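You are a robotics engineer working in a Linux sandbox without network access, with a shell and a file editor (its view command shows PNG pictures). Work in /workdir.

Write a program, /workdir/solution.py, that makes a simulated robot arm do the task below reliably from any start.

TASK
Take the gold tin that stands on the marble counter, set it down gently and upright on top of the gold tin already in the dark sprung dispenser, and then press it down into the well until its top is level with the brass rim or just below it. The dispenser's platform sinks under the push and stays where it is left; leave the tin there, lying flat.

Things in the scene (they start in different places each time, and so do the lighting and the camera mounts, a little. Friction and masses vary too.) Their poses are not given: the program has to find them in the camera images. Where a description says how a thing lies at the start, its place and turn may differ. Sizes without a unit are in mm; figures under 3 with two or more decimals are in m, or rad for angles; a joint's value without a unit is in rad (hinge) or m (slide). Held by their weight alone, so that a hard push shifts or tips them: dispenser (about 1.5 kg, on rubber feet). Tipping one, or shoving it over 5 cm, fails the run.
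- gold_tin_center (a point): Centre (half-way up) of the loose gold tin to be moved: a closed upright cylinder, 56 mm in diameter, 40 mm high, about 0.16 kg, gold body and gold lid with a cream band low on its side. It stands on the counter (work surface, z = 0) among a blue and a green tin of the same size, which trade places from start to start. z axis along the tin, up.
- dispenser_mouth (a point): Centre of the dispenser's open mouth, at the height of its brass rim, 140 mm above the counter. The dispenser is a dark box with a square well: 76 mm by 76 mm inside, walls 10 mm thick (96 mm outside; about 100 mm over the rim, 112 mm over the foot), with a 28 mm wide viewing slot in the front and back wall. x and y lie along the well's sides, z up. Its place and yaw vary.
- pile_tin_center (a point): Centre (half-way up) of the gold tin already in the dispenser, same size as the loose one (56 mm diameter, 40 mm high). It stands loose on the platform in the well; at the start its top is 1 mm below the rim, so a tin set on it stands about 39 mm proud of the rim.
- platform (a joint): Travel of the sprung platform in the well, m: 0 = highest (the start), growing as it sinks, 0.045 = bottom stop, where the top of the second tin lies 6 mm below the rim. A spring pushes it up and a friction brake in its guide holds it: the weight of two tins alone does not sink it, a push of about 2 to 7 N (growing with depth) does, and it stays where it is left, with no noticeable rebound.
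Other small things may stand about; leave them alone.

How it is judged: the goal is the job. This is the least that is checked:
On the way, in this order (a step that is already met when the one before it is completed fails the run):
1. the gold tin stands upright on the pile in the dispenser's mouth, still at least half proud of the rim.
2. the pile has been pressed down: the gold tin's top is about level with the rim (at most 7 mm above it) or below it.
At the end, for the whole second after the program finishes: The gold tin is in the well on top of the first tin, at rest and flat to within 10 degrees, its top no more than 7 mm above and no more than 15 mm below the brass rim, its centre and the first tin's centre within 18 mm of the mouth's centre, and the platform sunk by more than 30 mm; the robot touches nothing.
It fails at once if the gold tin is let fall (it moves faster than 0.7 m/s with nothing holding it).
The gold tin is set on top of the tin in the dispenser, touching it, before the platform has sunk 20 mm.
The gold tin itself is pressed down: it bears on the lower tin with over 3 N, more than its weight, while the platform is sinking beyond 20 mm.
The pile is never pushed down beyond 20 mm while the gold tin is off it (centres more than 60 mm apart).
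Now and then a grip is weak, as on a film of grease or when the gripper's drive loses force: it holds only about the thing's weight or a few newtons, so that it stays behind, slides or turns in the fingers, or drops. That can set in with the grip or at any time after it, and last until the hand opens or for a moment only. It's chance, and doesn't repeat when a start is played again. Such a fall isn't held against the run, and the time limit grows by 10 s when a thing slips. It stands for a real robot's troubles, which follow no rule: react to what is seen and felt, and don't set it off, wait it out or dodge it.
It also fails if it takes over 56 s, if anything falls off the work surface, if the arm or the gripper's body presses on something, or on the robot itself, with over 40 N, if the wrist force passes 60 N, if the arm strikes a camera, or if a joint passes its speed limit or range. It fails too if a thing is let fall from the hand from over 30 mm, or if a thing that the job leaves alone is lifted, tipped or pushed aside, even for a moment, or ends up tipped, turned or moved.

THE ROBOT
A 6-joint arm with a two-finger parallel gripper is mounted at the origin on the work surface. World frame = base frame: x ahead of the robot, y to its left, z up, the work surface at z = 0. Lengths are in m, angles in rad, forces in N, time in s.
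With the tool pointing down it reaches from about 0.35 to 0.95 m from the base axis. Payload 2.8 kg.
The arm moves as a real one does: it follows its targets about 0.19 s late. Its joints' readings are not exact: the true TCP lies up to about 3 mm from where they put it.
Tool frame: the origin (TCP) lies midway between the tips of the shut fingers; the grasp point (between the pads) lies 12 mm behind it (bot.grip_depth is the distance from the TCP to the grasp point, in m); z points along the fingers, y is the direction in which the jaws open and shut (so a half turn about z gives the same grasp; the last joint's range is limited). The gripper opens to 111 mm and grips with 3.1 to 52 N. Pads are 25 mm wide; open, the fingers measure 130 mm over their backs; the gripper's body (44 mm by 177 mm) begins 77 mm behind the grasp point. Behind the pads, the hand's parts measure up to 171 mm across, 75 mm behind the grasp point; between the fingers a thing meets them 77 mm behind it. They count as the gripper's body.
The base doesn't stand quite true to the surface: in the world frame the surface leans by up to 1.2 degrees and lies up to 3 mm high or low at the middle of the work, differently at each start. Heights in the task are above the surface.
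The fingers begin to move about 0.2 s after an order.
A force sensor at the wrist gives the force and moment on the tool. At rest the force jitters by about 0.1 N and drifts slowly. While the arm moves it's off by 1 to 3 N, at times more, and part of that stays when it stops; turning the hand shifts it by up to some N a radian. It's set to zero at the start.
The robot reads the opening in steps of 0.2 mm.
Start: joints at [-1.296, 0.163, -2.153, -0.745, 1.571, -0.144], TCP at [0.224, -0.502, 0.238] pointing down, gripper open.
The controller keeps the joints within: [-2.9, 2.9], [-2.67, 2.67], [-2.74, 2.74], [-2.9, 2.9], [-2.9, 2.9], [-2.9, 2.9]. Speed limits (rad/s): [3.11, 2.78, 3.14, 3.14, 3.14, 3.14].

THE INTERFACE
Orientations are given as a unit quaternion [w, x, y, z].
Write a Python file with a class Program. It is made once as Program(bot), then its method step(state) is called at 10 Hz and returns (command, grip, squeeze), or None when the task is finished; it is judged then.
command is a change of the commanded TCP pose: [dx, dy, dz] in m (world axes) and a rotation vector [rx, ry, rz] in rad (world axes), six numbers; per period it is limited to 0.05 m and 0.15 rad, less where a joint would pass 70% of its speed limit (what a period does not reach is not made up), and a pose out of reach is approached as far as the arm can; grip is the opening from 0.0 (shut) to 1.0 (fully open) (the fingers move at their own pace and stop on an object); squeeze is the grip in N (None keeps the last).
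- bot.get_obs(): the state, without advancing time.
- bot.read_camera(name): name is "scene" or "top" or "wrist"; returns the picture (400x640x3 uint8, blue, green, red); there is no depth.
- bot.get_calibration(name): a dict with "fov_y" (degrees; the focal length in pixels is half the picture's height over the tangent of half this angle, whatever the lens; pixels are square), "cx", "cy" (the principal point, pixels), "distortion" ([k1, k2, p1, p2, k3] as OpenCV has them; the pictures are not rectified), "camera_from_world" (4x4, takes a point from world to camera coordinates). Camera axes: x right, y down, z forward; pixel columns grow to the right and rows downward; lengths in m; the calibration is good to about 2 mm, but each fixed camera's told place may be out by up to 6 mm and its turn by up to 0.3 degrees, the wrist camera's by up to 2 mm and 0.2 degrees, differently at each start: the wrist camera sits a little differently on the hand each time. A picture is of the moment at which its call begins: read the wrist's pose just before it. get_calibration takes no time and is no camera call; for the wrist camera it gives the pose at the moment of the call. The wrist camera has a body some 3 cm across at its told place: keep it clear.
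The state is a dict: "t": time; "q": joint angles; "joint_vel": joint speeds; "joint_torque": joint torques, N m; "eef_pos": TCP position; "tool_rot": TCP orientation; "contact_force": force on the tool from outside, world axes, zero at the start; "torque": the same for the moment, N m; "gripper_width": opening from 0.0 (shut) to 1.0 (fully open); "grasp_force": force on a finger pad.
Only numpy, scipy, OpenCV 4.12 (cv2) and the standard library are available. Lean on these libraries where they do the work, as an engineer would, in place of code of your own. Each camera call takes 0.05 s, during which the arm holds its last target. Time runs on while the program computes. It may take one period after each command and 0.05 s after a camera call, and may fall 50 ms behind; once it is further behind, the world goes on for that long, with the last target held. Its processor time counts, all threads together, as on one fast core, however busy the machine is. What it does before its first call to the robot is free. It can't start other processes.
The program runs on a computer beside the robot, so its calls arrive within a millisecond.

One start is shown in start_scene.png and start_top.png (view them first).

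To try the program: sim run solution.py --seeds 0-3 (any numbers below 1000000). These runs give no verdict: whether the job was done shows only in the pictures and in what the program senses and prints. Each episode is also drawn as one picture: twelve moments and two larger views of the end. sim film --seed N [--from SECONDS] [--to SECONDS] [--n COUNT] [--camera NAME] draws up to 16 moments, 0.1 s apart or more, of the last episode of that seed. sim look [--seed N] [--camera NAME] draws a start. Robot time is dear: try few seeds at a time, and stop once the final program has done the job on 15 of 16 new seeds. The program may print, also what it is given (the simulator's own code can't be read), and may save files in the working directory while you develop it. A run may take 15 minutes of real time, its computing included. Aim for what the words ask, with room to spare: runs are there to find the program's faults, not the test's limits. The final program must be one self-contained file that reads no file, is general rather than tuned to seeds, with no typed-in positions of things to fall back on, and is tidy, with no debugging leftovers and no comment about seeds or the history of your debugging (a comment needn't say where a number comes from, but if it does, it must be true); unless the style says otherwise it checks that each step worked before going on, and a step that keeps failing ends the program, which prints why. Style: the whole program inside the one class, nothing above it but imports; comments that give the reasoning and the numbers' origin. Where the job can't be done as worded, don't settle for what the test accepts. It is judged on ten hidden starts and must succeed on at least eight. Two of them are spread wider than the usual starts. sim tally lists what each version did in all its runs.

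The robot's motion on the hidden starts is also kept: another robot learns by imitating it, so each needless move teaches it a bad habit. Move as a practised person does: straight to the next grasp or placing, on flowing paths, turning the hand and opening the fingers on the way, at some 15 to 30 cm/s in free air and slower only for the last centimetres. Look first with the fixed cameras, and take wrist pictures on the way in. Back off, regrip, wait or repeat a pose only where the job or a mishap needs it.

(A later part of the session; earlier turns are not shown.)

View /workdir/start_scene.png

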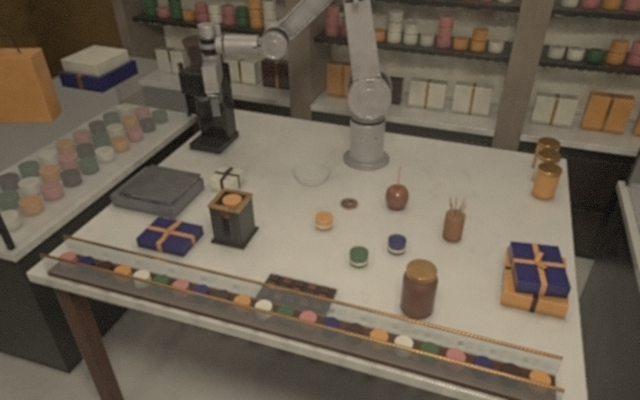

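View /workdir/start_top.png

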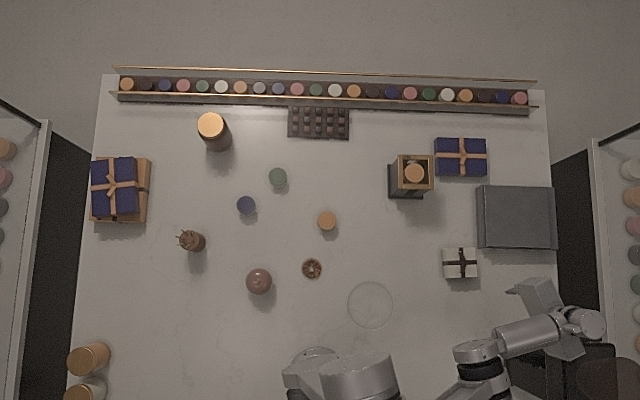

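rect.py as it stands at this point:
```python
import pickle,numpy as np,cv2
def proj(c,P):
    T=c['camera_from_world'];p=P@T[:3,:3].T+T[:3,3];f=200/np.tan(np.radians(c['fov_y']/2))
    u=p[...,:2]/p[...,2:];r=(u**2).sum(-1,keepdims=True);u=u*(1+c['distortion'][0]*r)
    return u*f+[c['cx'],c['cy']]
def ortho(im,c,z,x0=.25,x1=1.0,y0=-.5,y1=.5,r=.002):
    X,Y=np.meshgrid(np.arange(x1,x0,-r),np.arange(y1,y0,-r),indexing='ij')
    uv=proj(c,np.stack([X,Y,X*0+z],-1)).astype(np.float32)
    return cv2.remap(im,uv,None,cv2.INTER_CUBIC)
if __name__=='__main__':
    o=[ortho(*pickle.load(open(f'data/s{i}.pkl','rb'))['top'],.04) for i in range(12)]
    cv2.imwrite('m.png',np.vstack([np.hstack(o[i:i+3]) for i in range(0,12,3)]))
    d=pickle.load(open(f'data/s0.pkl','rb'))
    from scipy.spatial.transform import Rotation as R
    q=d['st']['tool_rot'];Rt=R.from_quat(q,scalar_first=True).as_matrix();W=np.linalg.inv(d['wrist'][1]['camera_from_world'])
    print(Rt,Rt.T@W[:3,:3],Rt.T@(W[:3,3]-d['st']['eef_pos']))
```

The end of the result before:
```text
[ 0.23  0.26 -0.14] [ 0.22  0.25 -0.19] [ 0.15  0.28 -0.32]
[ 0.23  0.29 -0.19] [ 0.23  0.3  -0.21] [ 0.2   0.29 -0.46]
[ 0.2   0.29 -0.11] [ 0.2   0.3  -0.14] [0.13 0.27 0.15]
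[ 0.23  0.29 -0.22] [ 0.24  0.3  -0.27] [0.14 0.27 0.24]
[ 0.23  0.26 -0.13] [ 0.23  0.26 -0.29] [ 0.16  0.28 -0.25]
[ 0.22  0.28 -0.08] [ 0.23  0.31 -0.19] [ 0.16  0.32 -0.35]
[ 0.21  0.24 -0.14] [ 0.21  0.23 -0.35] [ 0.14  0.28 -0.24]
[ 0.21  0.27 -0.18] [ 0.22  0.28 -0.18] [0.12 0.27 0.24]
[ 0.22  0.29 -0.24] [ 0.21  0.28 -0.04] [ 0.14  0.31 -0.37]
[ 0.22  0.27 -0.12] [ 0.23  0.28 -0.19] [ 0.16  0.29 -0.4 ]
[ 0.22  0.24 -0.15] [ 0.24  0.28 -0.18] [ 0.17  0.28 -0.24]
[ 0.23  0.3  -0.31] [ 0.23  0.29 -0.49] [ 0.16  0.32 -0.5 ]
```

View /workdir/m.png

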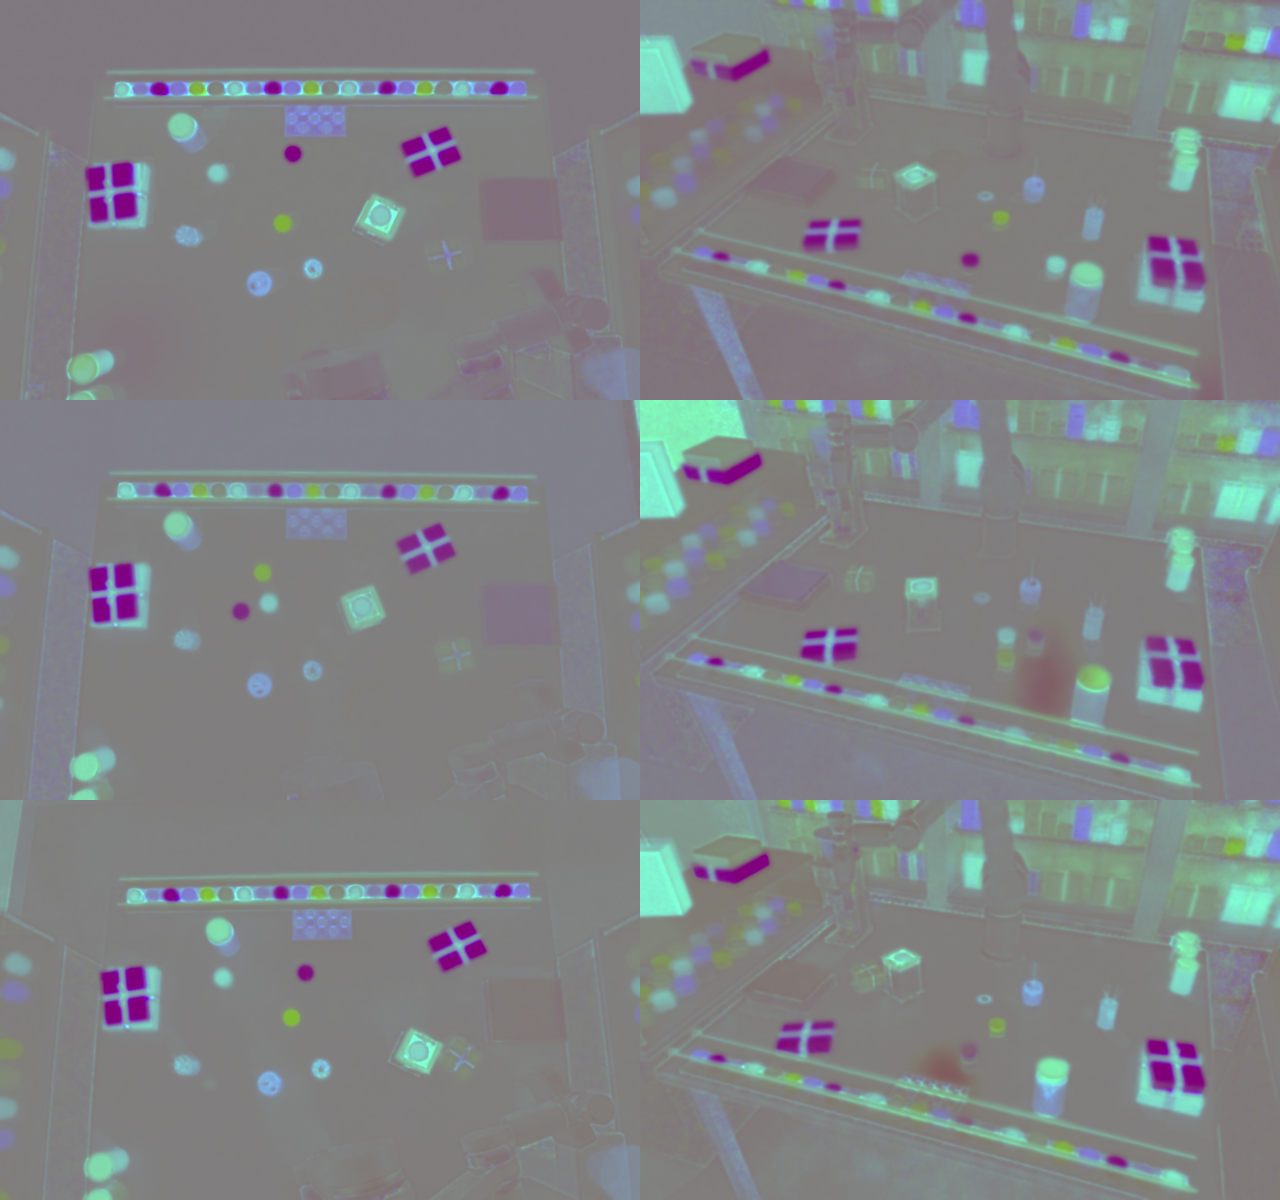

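```bash
cd /workdir; cat > det.py <<'E'
from rect import *
import time
np.set_printoptions(precision=3,suppress=True)
def feats(im):
    L=np.log(im.astype(np.float32)+4)
    F=np.dstack([L[...,2]-L[...,1],L[...,1]-L[...,0],L[...,1]])
    return F
def ring(r0,r1,res):
    n=int(r1/res)+1;g=np.hypot(*np.mgrid[-n:n+1,-n:n+1])*res;k=((g>=r0)&(g<=r1)).astype(np.float32);return k/k.sum()
res=.003
box=dict(x0=.15,x1=1.0,y0=-.6,y1=.6,r=res)
def peaks(S,n=2):
    S=S.copy();o=[]
    for _ in range(n):
        i,j=np.unravel_index(S.argmax(),S.shape);o.append((1-i*res,.6-j*res,S[i,j]));cv2.circle(S,(int(j),int(i)),18,-9,-1)
    return np.array(o).ravel()
for i in range(12):
    d=pickle.load(open(f'data/s{i}.pkl','rb'));im,c=d['top'];t=time.time()
    F=feats(im);A=ortho(F,c,.04,**box);w=np.median(A[::4,::4].reshape(-1,3),0);A-=w
    m=lambda I,a,b:cv2.filter2D(I,-1,ring(a,b,res))
    gold=np.exp(-((A[...,0]-.22)**2+(A[...,1]-.27)**2)/(2*.07**2))
    col=np.clip(np.hypot(A[...,0],A[...,1])/.2,0,1)
    mu=m(A[...,2],0,.02);sd=np.sqrt(np.abs(m(A[...,2]**2,0,.02)-mu**2))
    S=m(gold,0,.024)-m(col,.036,.046)-2*sd
    B=ortho(F,c,.14,**box)-w
    y=np.clip(B[...,1]/.2,0,1);gold=np.exp(-((B[...,0]-.22)**2+(B[...,1]-.27)**2)/(2*.07**2))
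    D=np.minimum.reduce([m(gold,0,.022),m(y,.040,.050),1-m(y,.075,.085),2*(m(B[...,2],0,.024)-m(B[...,2],.031,.038))])
    print(i,peaks(S),peaks(D),round(time.time()-t,3))
E
python3 det.py
```

```text
0 [0.625 0.327 0.735 0.796 0.456 0.008] [ 0.475 -0.162  0.892  0.745  0.402  0.544] 0.269
1 [0.46  0.132 0.779 0.757 0.387 0.314] [ 0.604 -0.045  0.93   0.703  0.339  0.48 ] 0.221
2 [ 0.616  0.075  0.69   0.4    0.168 -0.035] [ 0.523 -0.099  0.865  0.76   0.384  0.45 ] 0.219
3 [ 0.55   0.048  0.755  0.151  0.6   -0.029] [ 0.565 -0.312  0.888  0.757  0.345  0.54 ] 0.227
4 [0.571 0.261 0.755 0.781 0.447 0.043] [ 0.55  -0.111  0.911  0.733  0.393  0.556] 0.225
5 [ 0.388  0.201  0.786  0.889 -0.453 -0.004] [ 0.562 -0.183  0.821  0.754  0.336  0.535] 0.221
6 [ 0.529  0.162  0.658  0.892 -0.456  0.118] [ 0.508 -0.114  0.813  0.742  0.417  0.524] 0.217
7 [ 0.511  0.147  0.78   0.274  0.591 -0.028] [ 0.55  -0.105  0.943  0.865  0.594  0.484] 0.221
8 [ 0.424  0.093  0.776  0.151  0.591 -0.033] [ 0.562 -0.156  0.923  0.865  0.6    0.514] 0.218
9 [0.601 0.366 0.703 0.781 0.348 0.045] [ 0.508 -0.177  0.905  0.724  0.309  0.489] 0.213
10 [0.445 0.111 0.681 0.808 0.348 0.106] [ 0.553 -0.189  0.927  0.757  0.303  0.554] 0.218
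11 [0.604 0.336 0.694 0.616 0.555 0.03 ] [ 0.361 -0.246  0.929  0.721  0.321  0.508] 0.218
```

```bash
cd /workdir; cat > probe.py <<'E'
import numpy as np, pickle, cv2
from scipy.spatial.transform import Rotation as R
class Program:
    def __init__(s,bot):
        s.bot=bot; s.g=s.run(); s.log=[]; s.pics=[]; s.grip=1.; s.sq=20
    def step(s,st):
        s.st=st; s.log.append(st)
        c=next(s.g,None)
        if c is None:
            pickle.dump((s.log,s.pics),open('/workdir/data/probe%d.pkl'%s.k,'wb'));return None
        st['cmd']=s.p.copy()
        return c,s.grip,s.sq
    def pic(s):
        st=s.bot.get_obs();c=s.bot.get_calibration('wrist');s.pics.append((st,c,s.bot.read_camera('wrist')))
    def go(s,p,T,every=0):
        p0=s.p.copy();n=int(T*10)
        for i in range(1,n+1):
            u=i/n;u=u*u*(3-2*u);q=p0+(np.array(p)-p0)*u;d=q-s.p;s.p=q
            if every and i%every==0:s.pic()
            yield list(d)+[0,0,0]
    def run(s):
        x=s.bot.get_calibration('top')['camera_from_world'][0][3]
        s.k={31:0,37:6,18:6,53:11}[int(x*1000)]
        tin,m={0:((.625,.327),(.475,-.162)),6:((.529,.162),(.508,-.114))}[s.k]
        s.p=np.array(s.st['eef_pos'])
        s.grip=.8
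        yield from s.go([*tin,.238],4,4)
        yield from s.go([*tin,.015],1.6,2)
        yield from s.go(s.p,.4,4)
        s.grip=0
        yield from s.go(s.p,1.2,12)
        yield from s.go([*tin,.19],1.2,4)
        yield from s.go([*m,.19],2.2,4)
        yield from s.go([*m,.165],.6,6)
        for i in range(20): yield from s.go(s.p-[0,0,.001],.1)
        yield from s.go(s.p,.5,5)
        s.grip=.8
        yield from s.go(s.p,.8)
        yield from s.go([*m,.20],.6,6)
        s.grip=0
        yield from s.go(s.p,1.2,12)
        for i in range(35):
            yield from s.go(s.p-[0,0,.002],.1)
            if s.st['contact_force'][2]>16:break
        yield from s.go(s.p,.5,5)
        yield from s.go([*m,.22],1,5)
E
sim run probe.py --seeds 0;sim run probe.py --seeds 6; ls pics
cat > v.py <<'E'
import pickle,sys,numpy as np,cv2
np.set_printoptions(precision=4,suppress=True,linewidth=200)
log,pics=pickle.load(open(f'data/probe{sys.argv[1]}.pkl','rb'))
for s in log: print('%.2f'%s['t'],s.get('cmd'),s['eef_pos'],s['contact_force'].round(2),'%.1f %.1f'%(s['gripper_width']*111,s['grasp_force']))
print(len(pics))
o=[cv2.putText(cv2.resize(p[2],(400,250)),'%d %.1f'%(i,p[0]['t']),(5,20),0,.6,(0,0,255),2) for i,p in enumerate(pics)]
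while len(o)%5:o.append(o[0]*0)
cv2.imwrite('m.png',np.vstack([np.hstack(o[i:i+5]) for i in range(0,len(o),5)]))
E
python3 v.py 0
```

View /workdir/m.png

```text
seed 0: ran (24.35 s)
  peaks (forces smoothed over 0.04 s; joint_speed as a share of its limit): {'wrist_N': 42.14, 'joint_speed': 0.26}
seed 0 drawn, picture: /workdir/pics/film_13_0.png
1 run
seed 6: ran (24.57 s, 0.23 s of it while the program computed)
  peaks (forces smoothed over 0.04 s; joint_speed as a share of its limit): {'wrist_N': 40.47, 'joint_speed': 0.23}
seed 6 drawn, picture: /workdir/pics/film_14_6.png
1 run
film_13_0.png
film_14_6.png
look_1.png
look_2.png
look_3.png
look_4.png
look_5.png
look_6.png
look_7.png
look_8.png
0.00 [ 0.2243 -0.5005  0.2379] [ 0.2235 -0.5021  0.2379] [0. 0. 0.] 111.0 0.0
0.10 [ 0.2264 -0.496   0.2379] [ 0.2235 -0.502   0.2378] [-0.02 -0.14  0.06] 111.0 0.0
0.20 [ 0.23   -0.4888  0.2379] [ 0.2235 -0.502   0.2378] [-0.25 -0.05 -0.24] 111.0 0.0
0.30 [ 0.2348 -0.4788  0.2379] [ 0.2238 -0.5007  0.2373] [-0.67 -0.63  0.55] 103.5 0.0
0.45 [ 0.2408 -0.4664  0.2379] [ 0.2275 -0.4918  0.2368] [0.12 0.04 0.2 ] 90.0 0.0
0.55 [ 0.2479 -0.4517  0.2379] [ 0.2314 -0.4853  0.2378] [-0.46 -0.1  -1.18] 88.9 0.0
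0.65 [ 0.2561 -0.4348  0.2379] [ 0.2366 -0.475   0.238 ] [-0.66  1.04  0.16] 88.9 0.0
0.75 [ 0.2653 -0.4158  0.2379] [ 0.2431 -0.4621  0.2382] [-2.16 -1.32  0.9 ] 88.9 0.0
0.90 [ 0.2754 -0.395   0.2379] [ 0.2535 -0.4416  0.2392] [-0.88 -0.78 -0.3 ] 88.9 0.0
1.00 [ 0.2863 -0.3725  0.2379] [ 0.2602 -0.4279  0.2389] [ 0.01 -0.17 -1.  ] 88.9 0.0
1.10 [ 0.2979 -0.3484  0.2379] [ 0.2687 -0.4098  0.238 ] [-0.16 -0.34 -0.64] 88.9 0.0
1.20 [ 0.3102 -0.323   0.2379] [ 0.2788 -0.3892  0.2381] [ 1.14  1.2  -0.73] 88.9 0.0
1.35 [ 0.3232 -0.2963  0.2379] [ 0.2939 -0.3589  0.2394] [-0.85  1.14 -1.81] 88.9 0.0
1.45 [ 0.3366 -0.2685  0.2379] [ 0.3033 -0.3402  0.2395] [-0.48 -2.1  -0.17] 88.9 0.0
1.55 [ 0.3506 -0.2397  0.2379] [ 0.3151 -0.3171  0.2395] [-0.58  0.89  0.24] 88.9 0.0
1.65 [ 0.3648 -0.2102  0.2379] [ 0.3285 -0.2917  0.2406] [0.23 1.07 1.64] 88.9 0.0
1.80 [ 0.3794 -0.1801  0.2379] [ 0.3471 -0.2544  0.2417] [-1.23  0.89 -0.47] 88.9 0.0
1.90 [ 0.3943 -0.1495  0.2379] [ 0.3581 -0.2318  0.2416] [ 0.45 -0.85 -0.03] 88.9 0.0
2.00 [ 0.4092 -0.1186  0.2379] [ 0.3713 -0.2049  0.2415] [-0.05 -0.57  0.32] 88.9 0.0
2.10 [ 0.4243 -0.0875  0.2379] [ 0.3856 -0.1754  0.2416] [-0.52 -0.    1.22] 88.9 0.0
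2.25 [ 0.4393 -0.0565  0.2379] [ 0.4024 -0.1324  0.2409] [0.58 0.08 1.51] 88.9 0.0
2.35 [ 0.4543 -0.0256  0.2379] [ 0.4125 -0.1078  0.2401] [-0.21 -0.21 -0.81] 88.9 0.0
2.45 [0.4691 0.005  0.2379] [ 0.4255 -0.0799  0.2397] [-0.51  1.22 -0.65] 88.9 0.0
2.55 [0.4837 0.0352 0.238 ] [ 0.4394 -0.0499  0.2391] [-0.53 -0.04 -0.1 ] 88.9 0.0
2.70 [0.498  0.0647 0.238 ] [ 0.4588 -0.0087  0.2385] [-0.32  1.42 -1.64] 88.9 0.0
2.80 [0.5119 0.0934 0.238 ] [0.4701 0.0147 0.2389] [ 1.03 -0.37 -2.02] 88.9 0.0
2.90 [0.5253 0.1212 0.238 ] [0.4838 0.0413 0.2402] [ 0.58 -1.35  0.77] 88.9 0.0
3.00 [0.5383 0.1479 0.238 ] [0.4983 0.0696 0.2409] [-1.47 -2.84  0.89] 88.9 0.0
3.15 [0.5506 0.1734 0.238 ] [0.5176 0.1079 0.2412] [ 0.49  0.43 -0.61] 88.9 0.0
3.25 [0.5623 0.1975 0.238 ] [0.5277 0.1292 0.2416] [-0.12 -0.85  0.52] 88.9 0.0
3.35 [0.5732 0.22   0.238 ] [0.5397 0.1529 0.2429] [-0.82 -2.21  0.42] 88.9 0.0
3.45 [0.5832 0.2408 0.238 ] [0.5515 0.1773 0.2428] [-0.78 -0.02  1.5 ] 88.9 0.0
3.60 [0.5924 0.2597 0.238 ] [0.5661 0.2091 0.2414] [-1.08  0.44 -1.98] 88.9 0.0
3.70 [0.6006 0.2766 0.238 ] [0.5742 0.226  0.2419] [-0.35 -1.02  0.42] 88.9 0.0
3.80 [0.6077 0.2914 0.238 ] [0.5835 0.2443 0.2432] [ 0.63 -0.68  0.96] 88.9 0.0
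3.90 [0.6138 0.3038 0.238 ] [0.5921 0.2623 0.243 ] [ 0.32 -0.67 -1.55] 88.9 0.0
4.05 [0.6186 0.3137 0.238 ] [0.6021 0.2841 0.2417] [ 0.22  0.11 -0.03] 88.9 0.0
4.15 [0.6221 0.321  0.238 ] [0.6072 0.2948 0.242 ] [ 0.11 -0.96 -0.51] 88.9 0.0
4.25 [0.6243 0.3255 0.238 ] [0.6126 0.3053 0.2428] [ 0.01 -0.96  0.88] 88.9 0.0
4.35 [0.625 0.327 0.238] [0.6177 0.3143 0.2417] [ 0.03 -0.59 -0.89] 88.9 0.0
4.50 [0.625  0.327  0.2355] [0.6223 0.3226 0.2385] [ 0.17  0.22 -0.42] 88.9 0.0
4.60 [0.625  0.327  0.2284] [0.6238 0.3249 0.2382] [ 0.21  0.39 -0.08] 88.9 0.0
4.75 [0.625  0.327  0.2174] [0.6245 0.326  0.237 ] [-0.53 -0.68  0.54] 88.9 0.0
4.85 [0.625  0.327  0.2032] [0.6249 0.3263 0.234 ] [-0.29 -0.81 -0.54] 88.9 0.0
5.00 [0.625  0.327  0.1863] [0.6271 0.3272 0.2246] [ 0.71 -0.63  0.22] 88.9 0.0
5.10 [0.625  0.327  0.1674] [0.6264 0.327  0.2137] [-1.5   0.29 -0.95] 88.9 0.0
5.25 [0.625  0.327  0.1473] [0.6257 0.3267 0.1933] [-0.2  -2.1   0.39] 88.9 0.0
5.35 [0.625  0.327  0.1265] [0.626  0.3269 0.1804] [0.13 0.18 1.54] 88.9 0.0
5.50 [0.625  0.327  0.1057] [0.6256 0.3267 0.1557] [-1.41 -0.94 -0.19] 88.9 0.0
5.60 [0.625  0.327  0.0856] [0.626  0.3269 0.1408] [-0.5  0.3  1.1] 88.9 0.0
5.75 [0.625  0.327  0.0667] [0.6255 0.3266 0.1144] [ 0.09 -0.99  0.32] 88.9 0.0
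5.85 [0.625  0.327  0.0498] [0.6259 0.3268 0.0994] [ 0.26 -0.49 -0.02] 88.9 0.0
6.00 [0.625  0.327  0.0356] [0.6253 0.3266 0.0745] [1.22 1.   0.62] 88.9 0.0
6.10 [0.625  0.327  0.0246] [0.6255 0.3267 0.0615] [0.47 0.92 0.83] 88.9 0.0
6.25 [0.625  0.327  0.0175] [0.6245 0.3263 0.0413] [-1.28 -0.46 -0.09] 88.9 0.0
6.35 [0.625 0.327 0.015] [0.6238 0.326  0.0314] [-0.5  -0.17  0.79] 88.9 0.0
6.50 [0.625 0.327 0.015] [0.6223 0.3254 0.0192] [-1.26 -0.17 -0.72] 88.9 0.0
6.60 [0.625 0.327 0.015] [0.6221 0.3254 0.0154] [-0.47 -0.27 -0.34] 88.9 0.0
6.70 [0.625 0.327 0.015] [0.6237 0.326  0.0153] [0.58 0.23 0.27] 88.9 0.0
6.80 [0.625 0.327 0.015] [0.6247 0.3263 0.016 ] [-0.44  0.13 -0.04] 88.9 0.0
6.95 [0.625 0.327 0.015] [0.6251 0.3265 0.0162] [-0.44  0.38  0.11] 88.9 0.0
7.05 [0.625 0.327 0.015] [0.6251 0.3265 0.0159] [-0.29 -0.02 -0.02] 88.9 0.0
7.15 [0.625 0.327 0.015] [0.6251 0.3265 0.0157] [-0.44  0.35 -0.14] 88.9 0.0
7.25 [0.625 0.327 0.015] [0.6251 0.3265 0.0157] [-0.47  0.3  -0.31] 81.1 0.0
7.35 [0.625 0.327 0.015] [0.6251 0.3265 0.0156] [-0.52  0.38  0.27] 69.4 0.0
7.45 [0.625 0.327 0.015] [0.6251 0.3265 0.0156] [-0.46  0.08  0.16] 57.3 0.1
7.55 [0.625 0.327 0.015] [0.6251 0.3265 0.0156] [-0.36  0.27  0.34] 55.7 20.0
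7.65 [0.625 0.327 0.015] [0.6252 0.3265 0.0156] [-0.25  0.13  0.28] 55.7 20.0
7.75 [0.625 0.327 0.015] [0.6252 0.3265 0.0156] [-0.36  0.29  0.  ] 55.7 20.0
7.85 [0.625 0.327 0.015] [0.6251 0.3265 0.0156] [-0.36  0.17  0.05] 55.7 20.0
7.95 [0.625 0.327 0.015] [0.6252 0.3265 0.0156] [-0.15  0.34  0.13] 55.7 20.0
8.05 [0.625 0.327 0.015] [0.6251 0.3265 0.0156] [-0.17  0.47 -0.01] 55.7 20.0
8.20 [0.625  0.327  0.0184] [0.6251 0.3265 0.0156] [-0.12  0.2   0.09] 55.7 20.0
8.30 [0.625 0.327 0.028] [0.6251 0.3265 0.0156] [-0.06  0.31 -0.03] 55.7 20.0
8.40 [0.625  0.327  0.0423] [0.6251 0.3265 0.0156] [-0.02  0.17 -0.17] 55.7 20.0
8.50 [0.625  0.327  0.0604] [0.6249 0.3264 0.0181] [-0.04  0.38 -3.04] 55.7 20.0
8.65 [0.625  0.327  0.0808] [0.6277 0.3275 0.0374] [-0.08 -2.54 -3.28] 55.7 20.0
8.75 [0.625  0.327  0.1025] [0.6281 0.3276 0.0519] [ 1.4   0.55 -1.87] 55.7 20.0
8.85 [0.625  0.327  0.1242] [0.6274 0.3274 0.0684] [-1.43  0.79 -3.84] 55.7 20.0
8.95 [0.625  0.327  0.1446] [0.6268 0.3271 0.0879] [-2.55 -1.33 -3.01] 55.7 20.0
9.10 [0.625  0.327  0.1627] [0.6246 0.3263 0.116 ] [-1.2  -0.33 -1.82] 55.7 20.0
9.20 [0.625 0.327 0.177] [0.6236 0.326  0.1309] [ 0.1  -1.15 -3.03] 55.7 20.0
9.30 [0.625  0.327  0.1866] [0.6234 0.3259 0.1474] [-0.46 -0.55 -3.07] 55.7 20.0
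9.40 [0.625 0.327 0.19 ] [0.6238 0.326  0.1645] [-1.65 -0.19 -0.2 ] 55.7 20.0
9.55 [0.6241 0.3241 0.19  ] [0.6244 0.3263 0.183 ] [ 0.22  0.07 -1.79] 55.7 20.0
9.65 [0.6215 0.3156 0.19  ] [0.6246 0.3263 0.1875] [ 0.38 -0.62 -1.39] 55.7 20.0
9.75 [0.6174 0.3022 0.19  ] [0.624  0.3261 0.1888] [-0.33 -0.54 -2.54] 55.7 20.0
9.85 [0.6119 0.2844 0.19  ] [0.6229 0.325  0.1911] [ 0.56  1.24 -0.51] 55.7 20.0
10.00 [0.6053 0.2627 0.19  ] [0.6168 0.3101 0.1899] [-0.19  1.83 -2.7 ] 55.7 20.0
10.10 [0.5976 0.2377 0.19  ] [0.6143 0.2966 0.1904] [ 1.24  0.76 -1.84] 55.7 20.0
10.20 [0.5891 0.21   0.19  ] [0.6091 0.2784 0.1898] [-0.58  1.99 -3.05] 55.7 20.0
10.30 [0.5799 0.18   0.19  ] [0.6027 0.2565 0.19  ] [ 0.22 -0.26 -1.11] 55.7 20.0
10.45 [0.5702 0.1484 0.19  ] [0.5927 0.2221 0.1914] [-0.55  1.5  -2.57] 55.7 20.0
10.55 [0.5602 0.1157 0.19  ] [0.5861 0.2001 0.1911] [ 1.16  0.45 -0.82] 55.7 20.0
10.65 [0.55   0.0825 0.19  ] [0.5773 0.1724 0.1902] [ 1.06 -0.9  -0.63] 55.7 20.0
10.75 [0.5398 0.0493 0.19  ] [0.5682 0.1414 0.1905] [-0.24 -2.05  0.04] 55.7 20.0
10.90 [0.5298 0.0166 0.19  ] [0.5553 0.0975 0.1918] [ 1.3  -1.17 -2.14] 55.7 20.0
11.00 [ 0.5201 -0.015   0.19  ] [0.5474 0.0719 0.1915] [ 0.48  0.19 -2.76] 55.7 20.0
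11.10 [ 0.5109 -0.045   0.19  ] [0.538  0.0421 0.1908] [ 0.08 -1.6  -3.  ] 55.7 20.0
11.20 [ 0.5024 -0.0727  0.19  ] [0.5287 0.0106 0.1911] [-2.27  2.02 -3.26] 55.7 20.0
11.35 [ 0.4947 -0.0977  0.19  ] [ 0.5161 -0.0309  0.1917] [-1.16 -0.64 -1.3 ] 55.7 20.0
11.45 [ 0.4881 -0.1194  0.19  ] [ 0.5091 -0.0532  0.1915] [-0.01 -0.73 -4.17] 55.7 20.0
11.55 [ 0.4826 -0.1372  0.19  ] [ 0.5016 -0.0772  0.1912] [-0.67 -0.18 -2.49] 55.7 20.0
11.65 [ 0.4785 -0.1506  0.19  ] [ 0.4945 -0.1005  0.1912] [ 0.69 -0.5  -0.2 ] 55.7 20.0
11.80 [ 0.4759 -0.1591  0.19  ] [ 0.4859 -0.128   0.1913] [-0.6  -0.25 -1.52] 55.7 20.0
11.90 [ 0.475 -0.162  0.19 ] [ 0.4821 -0.1403  0.1912] [ 0.67 -0.66 -2.1 ] 55.7 20.0
12.00 [ 0.475  -0.162   0.1881] [ 0.4788 -0.151   0.1912] [ 0.2  -1.15 -2.81] 55.7 20.0
12.10 [ 0.475  -0.162   0.1835] [ 0.4767 -0.158   0.1913] [-0.21 -0.29 -2.49] 55.7 20.0
12.20 [ 0.475  -0.162   0.1775] [ 0.4761 -0.1612  0.1918] [ 0.03 -0.37 -1.61] 55.7 20.0
12.30 [ 0.475  -0.162   0.1715] [ 0.4763 -0.1623  0.1909] [-0.51  0.55 -1.67] 55.7 20.0
12.40 [ 0.475  -0.162   0.1669] [ 0.4761 -0.1623  0.1852] [-1.23  0.61 -2.45] 55.7 20.0
12.50 [ 0.475 -0.162  0.165] [ 0.4754 -0.1622  0.1774] [-0.17  1.21 -2.15] 55.7 20.0
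12.65 [ 0.475 -0.162  0.164] [ 0.4747 -0.162   0.1684] [-0.05  0.37 -2.  ] 55.7 20.0
12.75 [ 0.475 -0.162  0.163] [ 0.4749 -0.1622  0.1664] [-0.62 -0.01 -1.54] 55.7 20.0
12.85 [ 0.475 -0.162  0.162] [ 0.4752 -0.1624  0.1657] [-0.26  0.22 -1.71] 55.7 20.0
12.95 [ 0.475 -0.162  0.161] [ 0.4753 -0.1625  0.1649] [-0.16 -0.18 -1.59] 55.7 20.0
13.05 [ 0.475 -0.162  0.16 ] [ 0.4752 -0.1625  0.1638] [ 0.08 -0.2  -1.67] 55.7 20.0
13.15 [ 0.475 -0.162  0.159] [ 0.4752 -0.1625  0.1626] [ 0.41 -0.14 -1.84] 55.7 20.0
13.25 [ 0.475 -0.162  0.158] [ 0.4751 -0.1624  0.1614] [-0.07  0.1  -1.77] 55.7 20.0
13.35 [ 0.475 -0.162  0.157] [ 0.4751 -0.1624  0.1604] [-0.04 -0.08 -1.58] 55.7 20.0
13.45 [ 0.475 -0.162  0.156] [ 0.4751 -0.1624  0.1594] [-0.62  0.57 -1.29] 55.7 20.0
13.55 [ 0.475 -0.162  0.155] [ 0.4751 -0.1624  0.1584] [-0.46  0.51 -1.81] 55.7 20.0
13.65 [ 0.475 -0.162  0.154] [ 0.4751 -0.1624  0.1573] [-0.45  0.08 -2.06] 55.7 20.0
13.75 [ 0.475 -0.162  0.153] [ 0.4751 -0.1624  0.1564] [-0.27  0.17 -1.76] 55.7 20.0
13.85 [ 0.475 -0.162  0.152] [ 0.4752 -0.1624  0.1554] [-0.29  0.13 -1.69] 55.7 20.0
13.95 [ 0.475 -0.162  0.151] [ 0.4751 -0.1624  0.1543] [-0.89  0.21 -1.59] 55.7 20.0
14.05 [ 0.475 -0.162  0.15 ] [ 0.4751 -0.1624  0.1534] [-0.55  0.6  -1.79] 55.7 20.0
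14.15 [ 0.475 -0.162  0.149] [ 0.4751 -0.1624  0.1523] [-0.39  0.89 -1.79] 55.7 20.0
14.25 [ 0.475 -0.162  0.148] [ 0.4751 -0.1624  0.1513] [-0.21  0.12 -1.7 ] 55.7 20.0
14.35 [ 0.475 -0.162  0.147] [ 0.4751 -0.1624  0.1503] [-0.15  0.09 -1.77] 55.7 20.0
14.45 [ 0.475 -0.162  0.146] [ 0.4754 -0.1626  0.1497] [-0.98  0.26  2.37] 55.7 20.0
14.55 [ 0.475 -0.162  0.145] [ 0.4755 -0.1626  0.1489] [-0.46  0.25  2.4 ] 55.7 20.0
14.65 [ 0.475 -0.162  0.145] [ 0.4755 -0.1626  0.1478] [-0.04 -0.09  2.43] 55.7 20.0
14.75 [ 0.475 -0.162  0.145] [ 0.4754 -0.1625  0.1467] [ 0.59 -0.14  2.49] 55.7 20.0
14.85 [ 0.475 -0.162  0.145] [ 0.4753 -0.1625  0.1459] [ 0.57 -0.38  2.3 ] 55.7 20.0
14.95 [ 0.475 -0.162  0.145] [ 0.4752 -0.1624  0.1457] [ 0.71 -0.35  2.18] 55.7 20.0
15.05 [ 0.475 -0.162  0.145] [ 0.4752 -0.1625  0.1457] [ 0.82 -0.44  2.56] 55.7 20.0
15.20 [ 0.475 -0.162  0.145] [ 0.4752 -0.1625  0.1457] [ 0.62 -0.55  2.48] 55.7 20.0
15.30 [ 0.475 -0.162  0.145] [ 0.4752 -0.1625  0.1457] [ 0.85 -0.4   2.42] 55.7 20.0
15.40 [ 0.475 -0.162  0.145] [ 0.4752 -0.1624  0.1456] [ 0.81 -0.39  2.49] 55.7 20.0
15.50 [ 0.475 -0.162  0.145] [ 0.4752 -0.1623  0.1456] [ 0.26 -0.31  0.28] 63.2 0.0
15.60 [ 0.475 -0.162  0.145] [ 0.4752 -0.1622  0.1456] [-0.09 -0.45  0.22] 74.9 0.0
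15.70 [ 0.475 -0.162  0.145] [ 0.4752 -0.1623  0.1456] [-0.15 -0.04  0.09] 86.0 0.0
15.80 [ 0.475 -0.162  0.145] [ 0.4752 -0.1623  0.1456] [-0.11  0.01 -0.06] 88.4 0.0
15.90 [ 0.475 -0.162  0.145] [ 0.4752 -0.1623  0.1456] [ 0.07 -0.09 -0.05] 88.7 0.0
16.00 [ 0.475  -0.162   0.1491] [ 0.4752 -0.1623  0.1456] [ 0.16 -0.03  0.04] 88.9 0.0
16.10 [ 0.475  -0.162   0.1593] [ 0.4752 -0.1623  0.1456] [0.28 0.05 0.24] 88.9 0.0
16.20 [ 0.475  -0.162   0.1725] [ 0.4749 -0.1621  0.1455] [ 0.38 -0.69 -0.2 ] 88.9 0.0
16.30 [ 0.475  -0.162   0.1857] [ 0.471  -0.16    0.1466] [-0.33 -0.46 -1.8 ] 88.9 0.0
16.40 [ 0.475  -0.162   0.1959] [ 0.4708 -0.1599  0.157 ] [-1.68 -0.99  0.2 ] 88.9 0.0
16.50 [ 0.475 -0.162  0.2  ] [ 0.4717 -0.1605  0.1708] [0.07 0.27 0.3 ] 88.9 0.0
16.65 [ 0.475 -0.162  0.2  ] [ 0.4727 -0.1609  0.1881] [-0.2   0.02  0.52] 88.9 0.0
16.75 [ 0.475 -0.162  0.2  ] [ 0.4732 -0.1612  0.1941] [-0.48  0.41  0.19] 88.9 0.0
16.85 [ 0.475 -0.162  0.2  ] [ 0.474  -0.1616  0.1973] [0.14 0.01 0.33] 88.9 0.0
16.95 [ 0.475 -0.162  0.2  ] [ 0.4743 -0.1618  0.1984] [ 0.1  -0.32 -0.2 ] 81.1 0.0
17.05 [ 0.475 -0.162  0.2  ] [ 0.4745 -0.1619  0.1988] [ 0.15 -0.33  0.03] 69.4 0.0
17.15 [ 0.475 -0.162  0.2  ] [ 0.4747 -0.162   0.1994] [-0.38  0.08  0.12] 57.3 0.0
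17.25 [ 0.475 -0.162  0.2  ] [ 0.4749 -0.1621  0.1999] [-0.52  0.09 -0.06] 44.9 0.0
17.35 [ 0.475 -0.162  0.2  ] [ 0.475  -0.1622  0.2002] [-0.06 -0.09 -0.47] 32.7 0.0
17.45 [ 0.475 -0.162  0.2  ] [ 0.4751 -0.1622  0.2004] [-0.24 -0.11 -0.17] 20.3 0.0
17.55 [ 0.475 -0.162  0.2  ] [ 0.4752 -0.1623  0.2005] [-0.02 -0.11 -0.5 ] 8.0 0.0
17.65 [ 0.475 -0.162  0.2  ] [ 0.4752 -0.1623  0.2005] [-0.22 -0.3  -0.58] 1.1 0.0
17.75 [ 0.475 -0.162  0.2  ] [ 0.4752 -0.1623  0.2005] [-0.25 -0.19 -0.5 ] 0.4 0.0
17.90 [ 0.475 -0.162  0.198] [ 0.4752 -0.1623  0.2006] [-0.32 -0.06 -0.27] 0.4 0.0
18.00 [ 0.475 -0.162  0.196] [ 0.4752 -0.1623  0.2006] [-0.1  -0.01 -0.22] 0.4 0.0
18.10 [ 0.475 -0.162  0.194] [ 0.4752 -0.1623  0.2006] [-0.08 -0.28 -0.47] 0.4 0.0
18.20 [ 0.475 -0.162  0.192] [ 0.4756 -0.1625  0.2009] [-0.77 -0.92 -0.89] 0.4 0.0
18.30 [ 0.475 -0.162  0.19 ] [ 0.4774 -0.1635  0.201 ] [ 0.55 -0.22  0.23] 0.4 0.0
18.40 [ 0.475 -0.162  0.188] [ 0.4775 -0.1635  0.1978] [0.12 0.31 0.32] 0.4 0.0
18.50 [ 0.475 -0.162  0.186] [ 0.4763 -0.1629  0.1936] [-0.47 -0.23 -0.21] 0.4 0.0
18.60 [ 0.475 -0.162  0.184] [ 0.4757 -0.1627  0.1907] [-0.83  0.56  0.09] 0.4 0.0
18.70 [ 0.475 -0.162  0.182] [ 0.4755 -0.1626  0.1885] [ 0.2  -0.01 -0.17] 0.4 0.0
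18.80 [ 0.475 -0.162  0.18 ] [ 0.4754 -0.1626  0.1864] [-0.23  0.8   0.05] 0.4 0.0
18.90 [ 0.475 -0.162  0.178] [ 0.4752 -0.1625  0.1843] [ 0.25  0.04 -0.12] 0.4 0.0
19.00 [ 0.475 -0.162  0.176] [ 0.4752 -0.1625  0.1822] [-0.32 -0.79 -0.16] 0.4 0.0
19.10 [ 0.475 -0.162  0.174] [ 0.4752 -0.1625  0.1801] [ 0.05 -0.13  0.13] 0.4 0.0
19.20 [ 0.475 -0.162  0.172] [ 0.4751 -0.1624  0.1781] [-0.46  0.06  0.47] 0.4 0.0
19.30 [ 0.475 -0.162  0.17 ] [ 0.4751 -0.1624  0.1761] [-0.77  0.17  0.01] 0.4 0.0
19.40 [ 0.475 -0.162  0.168] [ 0.4752 -0.1625  0.1743] [-1.14  0.21  1.71] 0.4 1.3
19.50 [ 0.475 -0.162  0.166] [ 0.4754 -0.1626  0.1724] [-0.68  0.8   2.9 ] 0.4 1.4
19.60 [ 0.475 -0.162  0.164] [ 0.4753 -0.1625  0.1704] [0.1  1.16 2.68] 0.4 1.4
19.70 [ 0.475 -0.162  0.162] [ 0.4753 -0.1625  0.1683] [-0.08  0.65  2.74] 0.4 1.5
19.80 [ 0.475 -0.162  0.16 ] [ 0.4753 -0.1625  0.1663] [-0.33  1.27  3.23] 0.4 1.6
19.90 [ 0.475 -0.162  0.158] [ 0.4753 -0.1625  0.1642] [-0.79  0.76  3.32] 0.4 1.6
20.00 [ 0.475 -0.162  0.156] [ 0.4752 -0.1625  0.1622] [0.44 1.29 3.37] 0.4 1.7
20.10 [ 0.475 -0.162  0.154] [ 0.4752 -0.1625  0.1602] [0.44 0.71 3.52] 0.4 1.7
20.20 [ 0.475 -0.162  0.152] [ 0.4752 -0.1624  0.1582] [0.29 0.99 4.04] 0.4 1.8
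20.30 [ 0.475 -0.162  0.15 ] [ 0.4752 -0.1624  0.1561] [0.25 1.36 3.97] 0.4 1.9
20.40 [ 0.475 -0.162  0.148] [ 0.4752 -0.1624  0.1542] [0.07 1.07 4.13] 0.4 1.9
20.50 [ 0.475 -0.162  0.146] [ 0.4752 -0.1624  0.1522] [0.12 0.82 3.81] 0.4 2.0
20.60 [ 0.475 -0.162  0.144] [ 0.4752 -0.1624  0.1501] [0.84 1.3  4.11] 0.4 2.1
20.70 [ 0.475 -0.162  0.142] [ 0.4751 -0.1624  0.1481] [0.53 1.44 3.65] 0.4 2.1
20.80 [ 0.475 -0.162  0.14 ] [ 0.4752 -0.1624  0.1461] [-0.15  1.11  4.64] 0.4 2.2
20.90 [ 0.475 -0.162  0.138] [ 0.4751 -0.1624  0.1441] [-0.1   1.18  4.02] 0.4 2.2
21.00 [ 0.475 -0.162  0.136] [ 0.4751 -0.1624  0.1421] [-0.67  1.3   4.77] 0.4 2.3
21.10 [ 0.475 -0.162  0.134] [ 0.4751 -0.1624  0.1401] [0.13 1.66 5.07] 0.4 2.4
21.20 [ 0.475 -0.162  0.132] [ 0.4751 -0.1624  0.1381] [-0.16  1.49  5.51] 0.4 2.4
21.30 [ 0.475 -0.162  0.13 ] [ 0.4752 -0.1624  0.1361] [-0.55  2.41  4.86] 0.4 2.5
21.40 [ 0.475 -0.162  0.13 ] [ 0.4752 -0.1624  0.1342] [-0.81  2.39  7.21] 0.4 4.1
21.50 [ 0.475 -0.162  0.13 ] [ 0.4766 -0.1632  0.1338] [-13.08   7.99  32.4 ] 0.4 16.3
21.60 [ 0.475 -0.162  0.13 ] [ 0.4773 -0.1636  0.1337] [-14.77   8.86  38.25] 0.4 19.1
21.70 [ 0.475 -0.162  0.13 ] [ 0.4775 -0.1637  0.1337] [-14.84   8.41  37.78] 0.4 18.9
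21.80 [ 0.475 -0.162  0.13 ] [ 0.4774 -0.1636  0.1337] [-13.15   7.72  37.77] 0.4 18.9
21.95 [ 0.475  -0.162   0.1325] [ 0.4774 -0.1636  0.1337] [-13.65   7.81  38.04] 0.4 19.1
22.05 [ 0.475  -0.162   0.1394] [ 0.4774 -0.1636  0.1337] [-13.63   7.92  38.23] 0.4 19.1
22.15 [ 0.475  -0.162   0.1494] [ 0.4774 -0.1636  0.1337] [-13.44   7.93  37.12] 0.4 18.7
22.25 [ 0.475  -0.162   0.1617] [ 0.4758 -0.1628  0.1341] [ 1.92 -1.85 13.64] 0.4 6.7
22.35 [ 0.475 -0.162  0.175] [ 0.471  -0.1602  0.1358] [-0.74  1.27 -1.32] 0.4 0.0
22.50 [ 0.475  -0.162   0.1883] [ 0.471  -0.1603  0.1502] [-0.64 -0.01  0.69] 0.4 0.0
22.60 [ 0.475  -0.162   0.2006] [ 0.471  -0.1603  0.1594] [-1.73  0.44  0.37] 0.4 0.0
22.70 [ 0.475  -0.162   0.2106] [ 0.4711 -0.1603  0.1706] [-0.24  0.66  0.48] 0.4 0.0
22.80 [ 0.475  -0.162   0.2175] [ 0.4716 -0.1606  0.1835] [-0.48  0.42 -0.77] 0.4 0.0
22.90 [ 0.475 -0.162  0.22 ] [ 0.472  -0.1608  0.1954] [-0.27  1.06  0.28] 0.4 0.0
23.05 None [ 0.4725 -0.1611  0.2083] [-1.38 -0.4   1.13] 0.4 0.0
35
```

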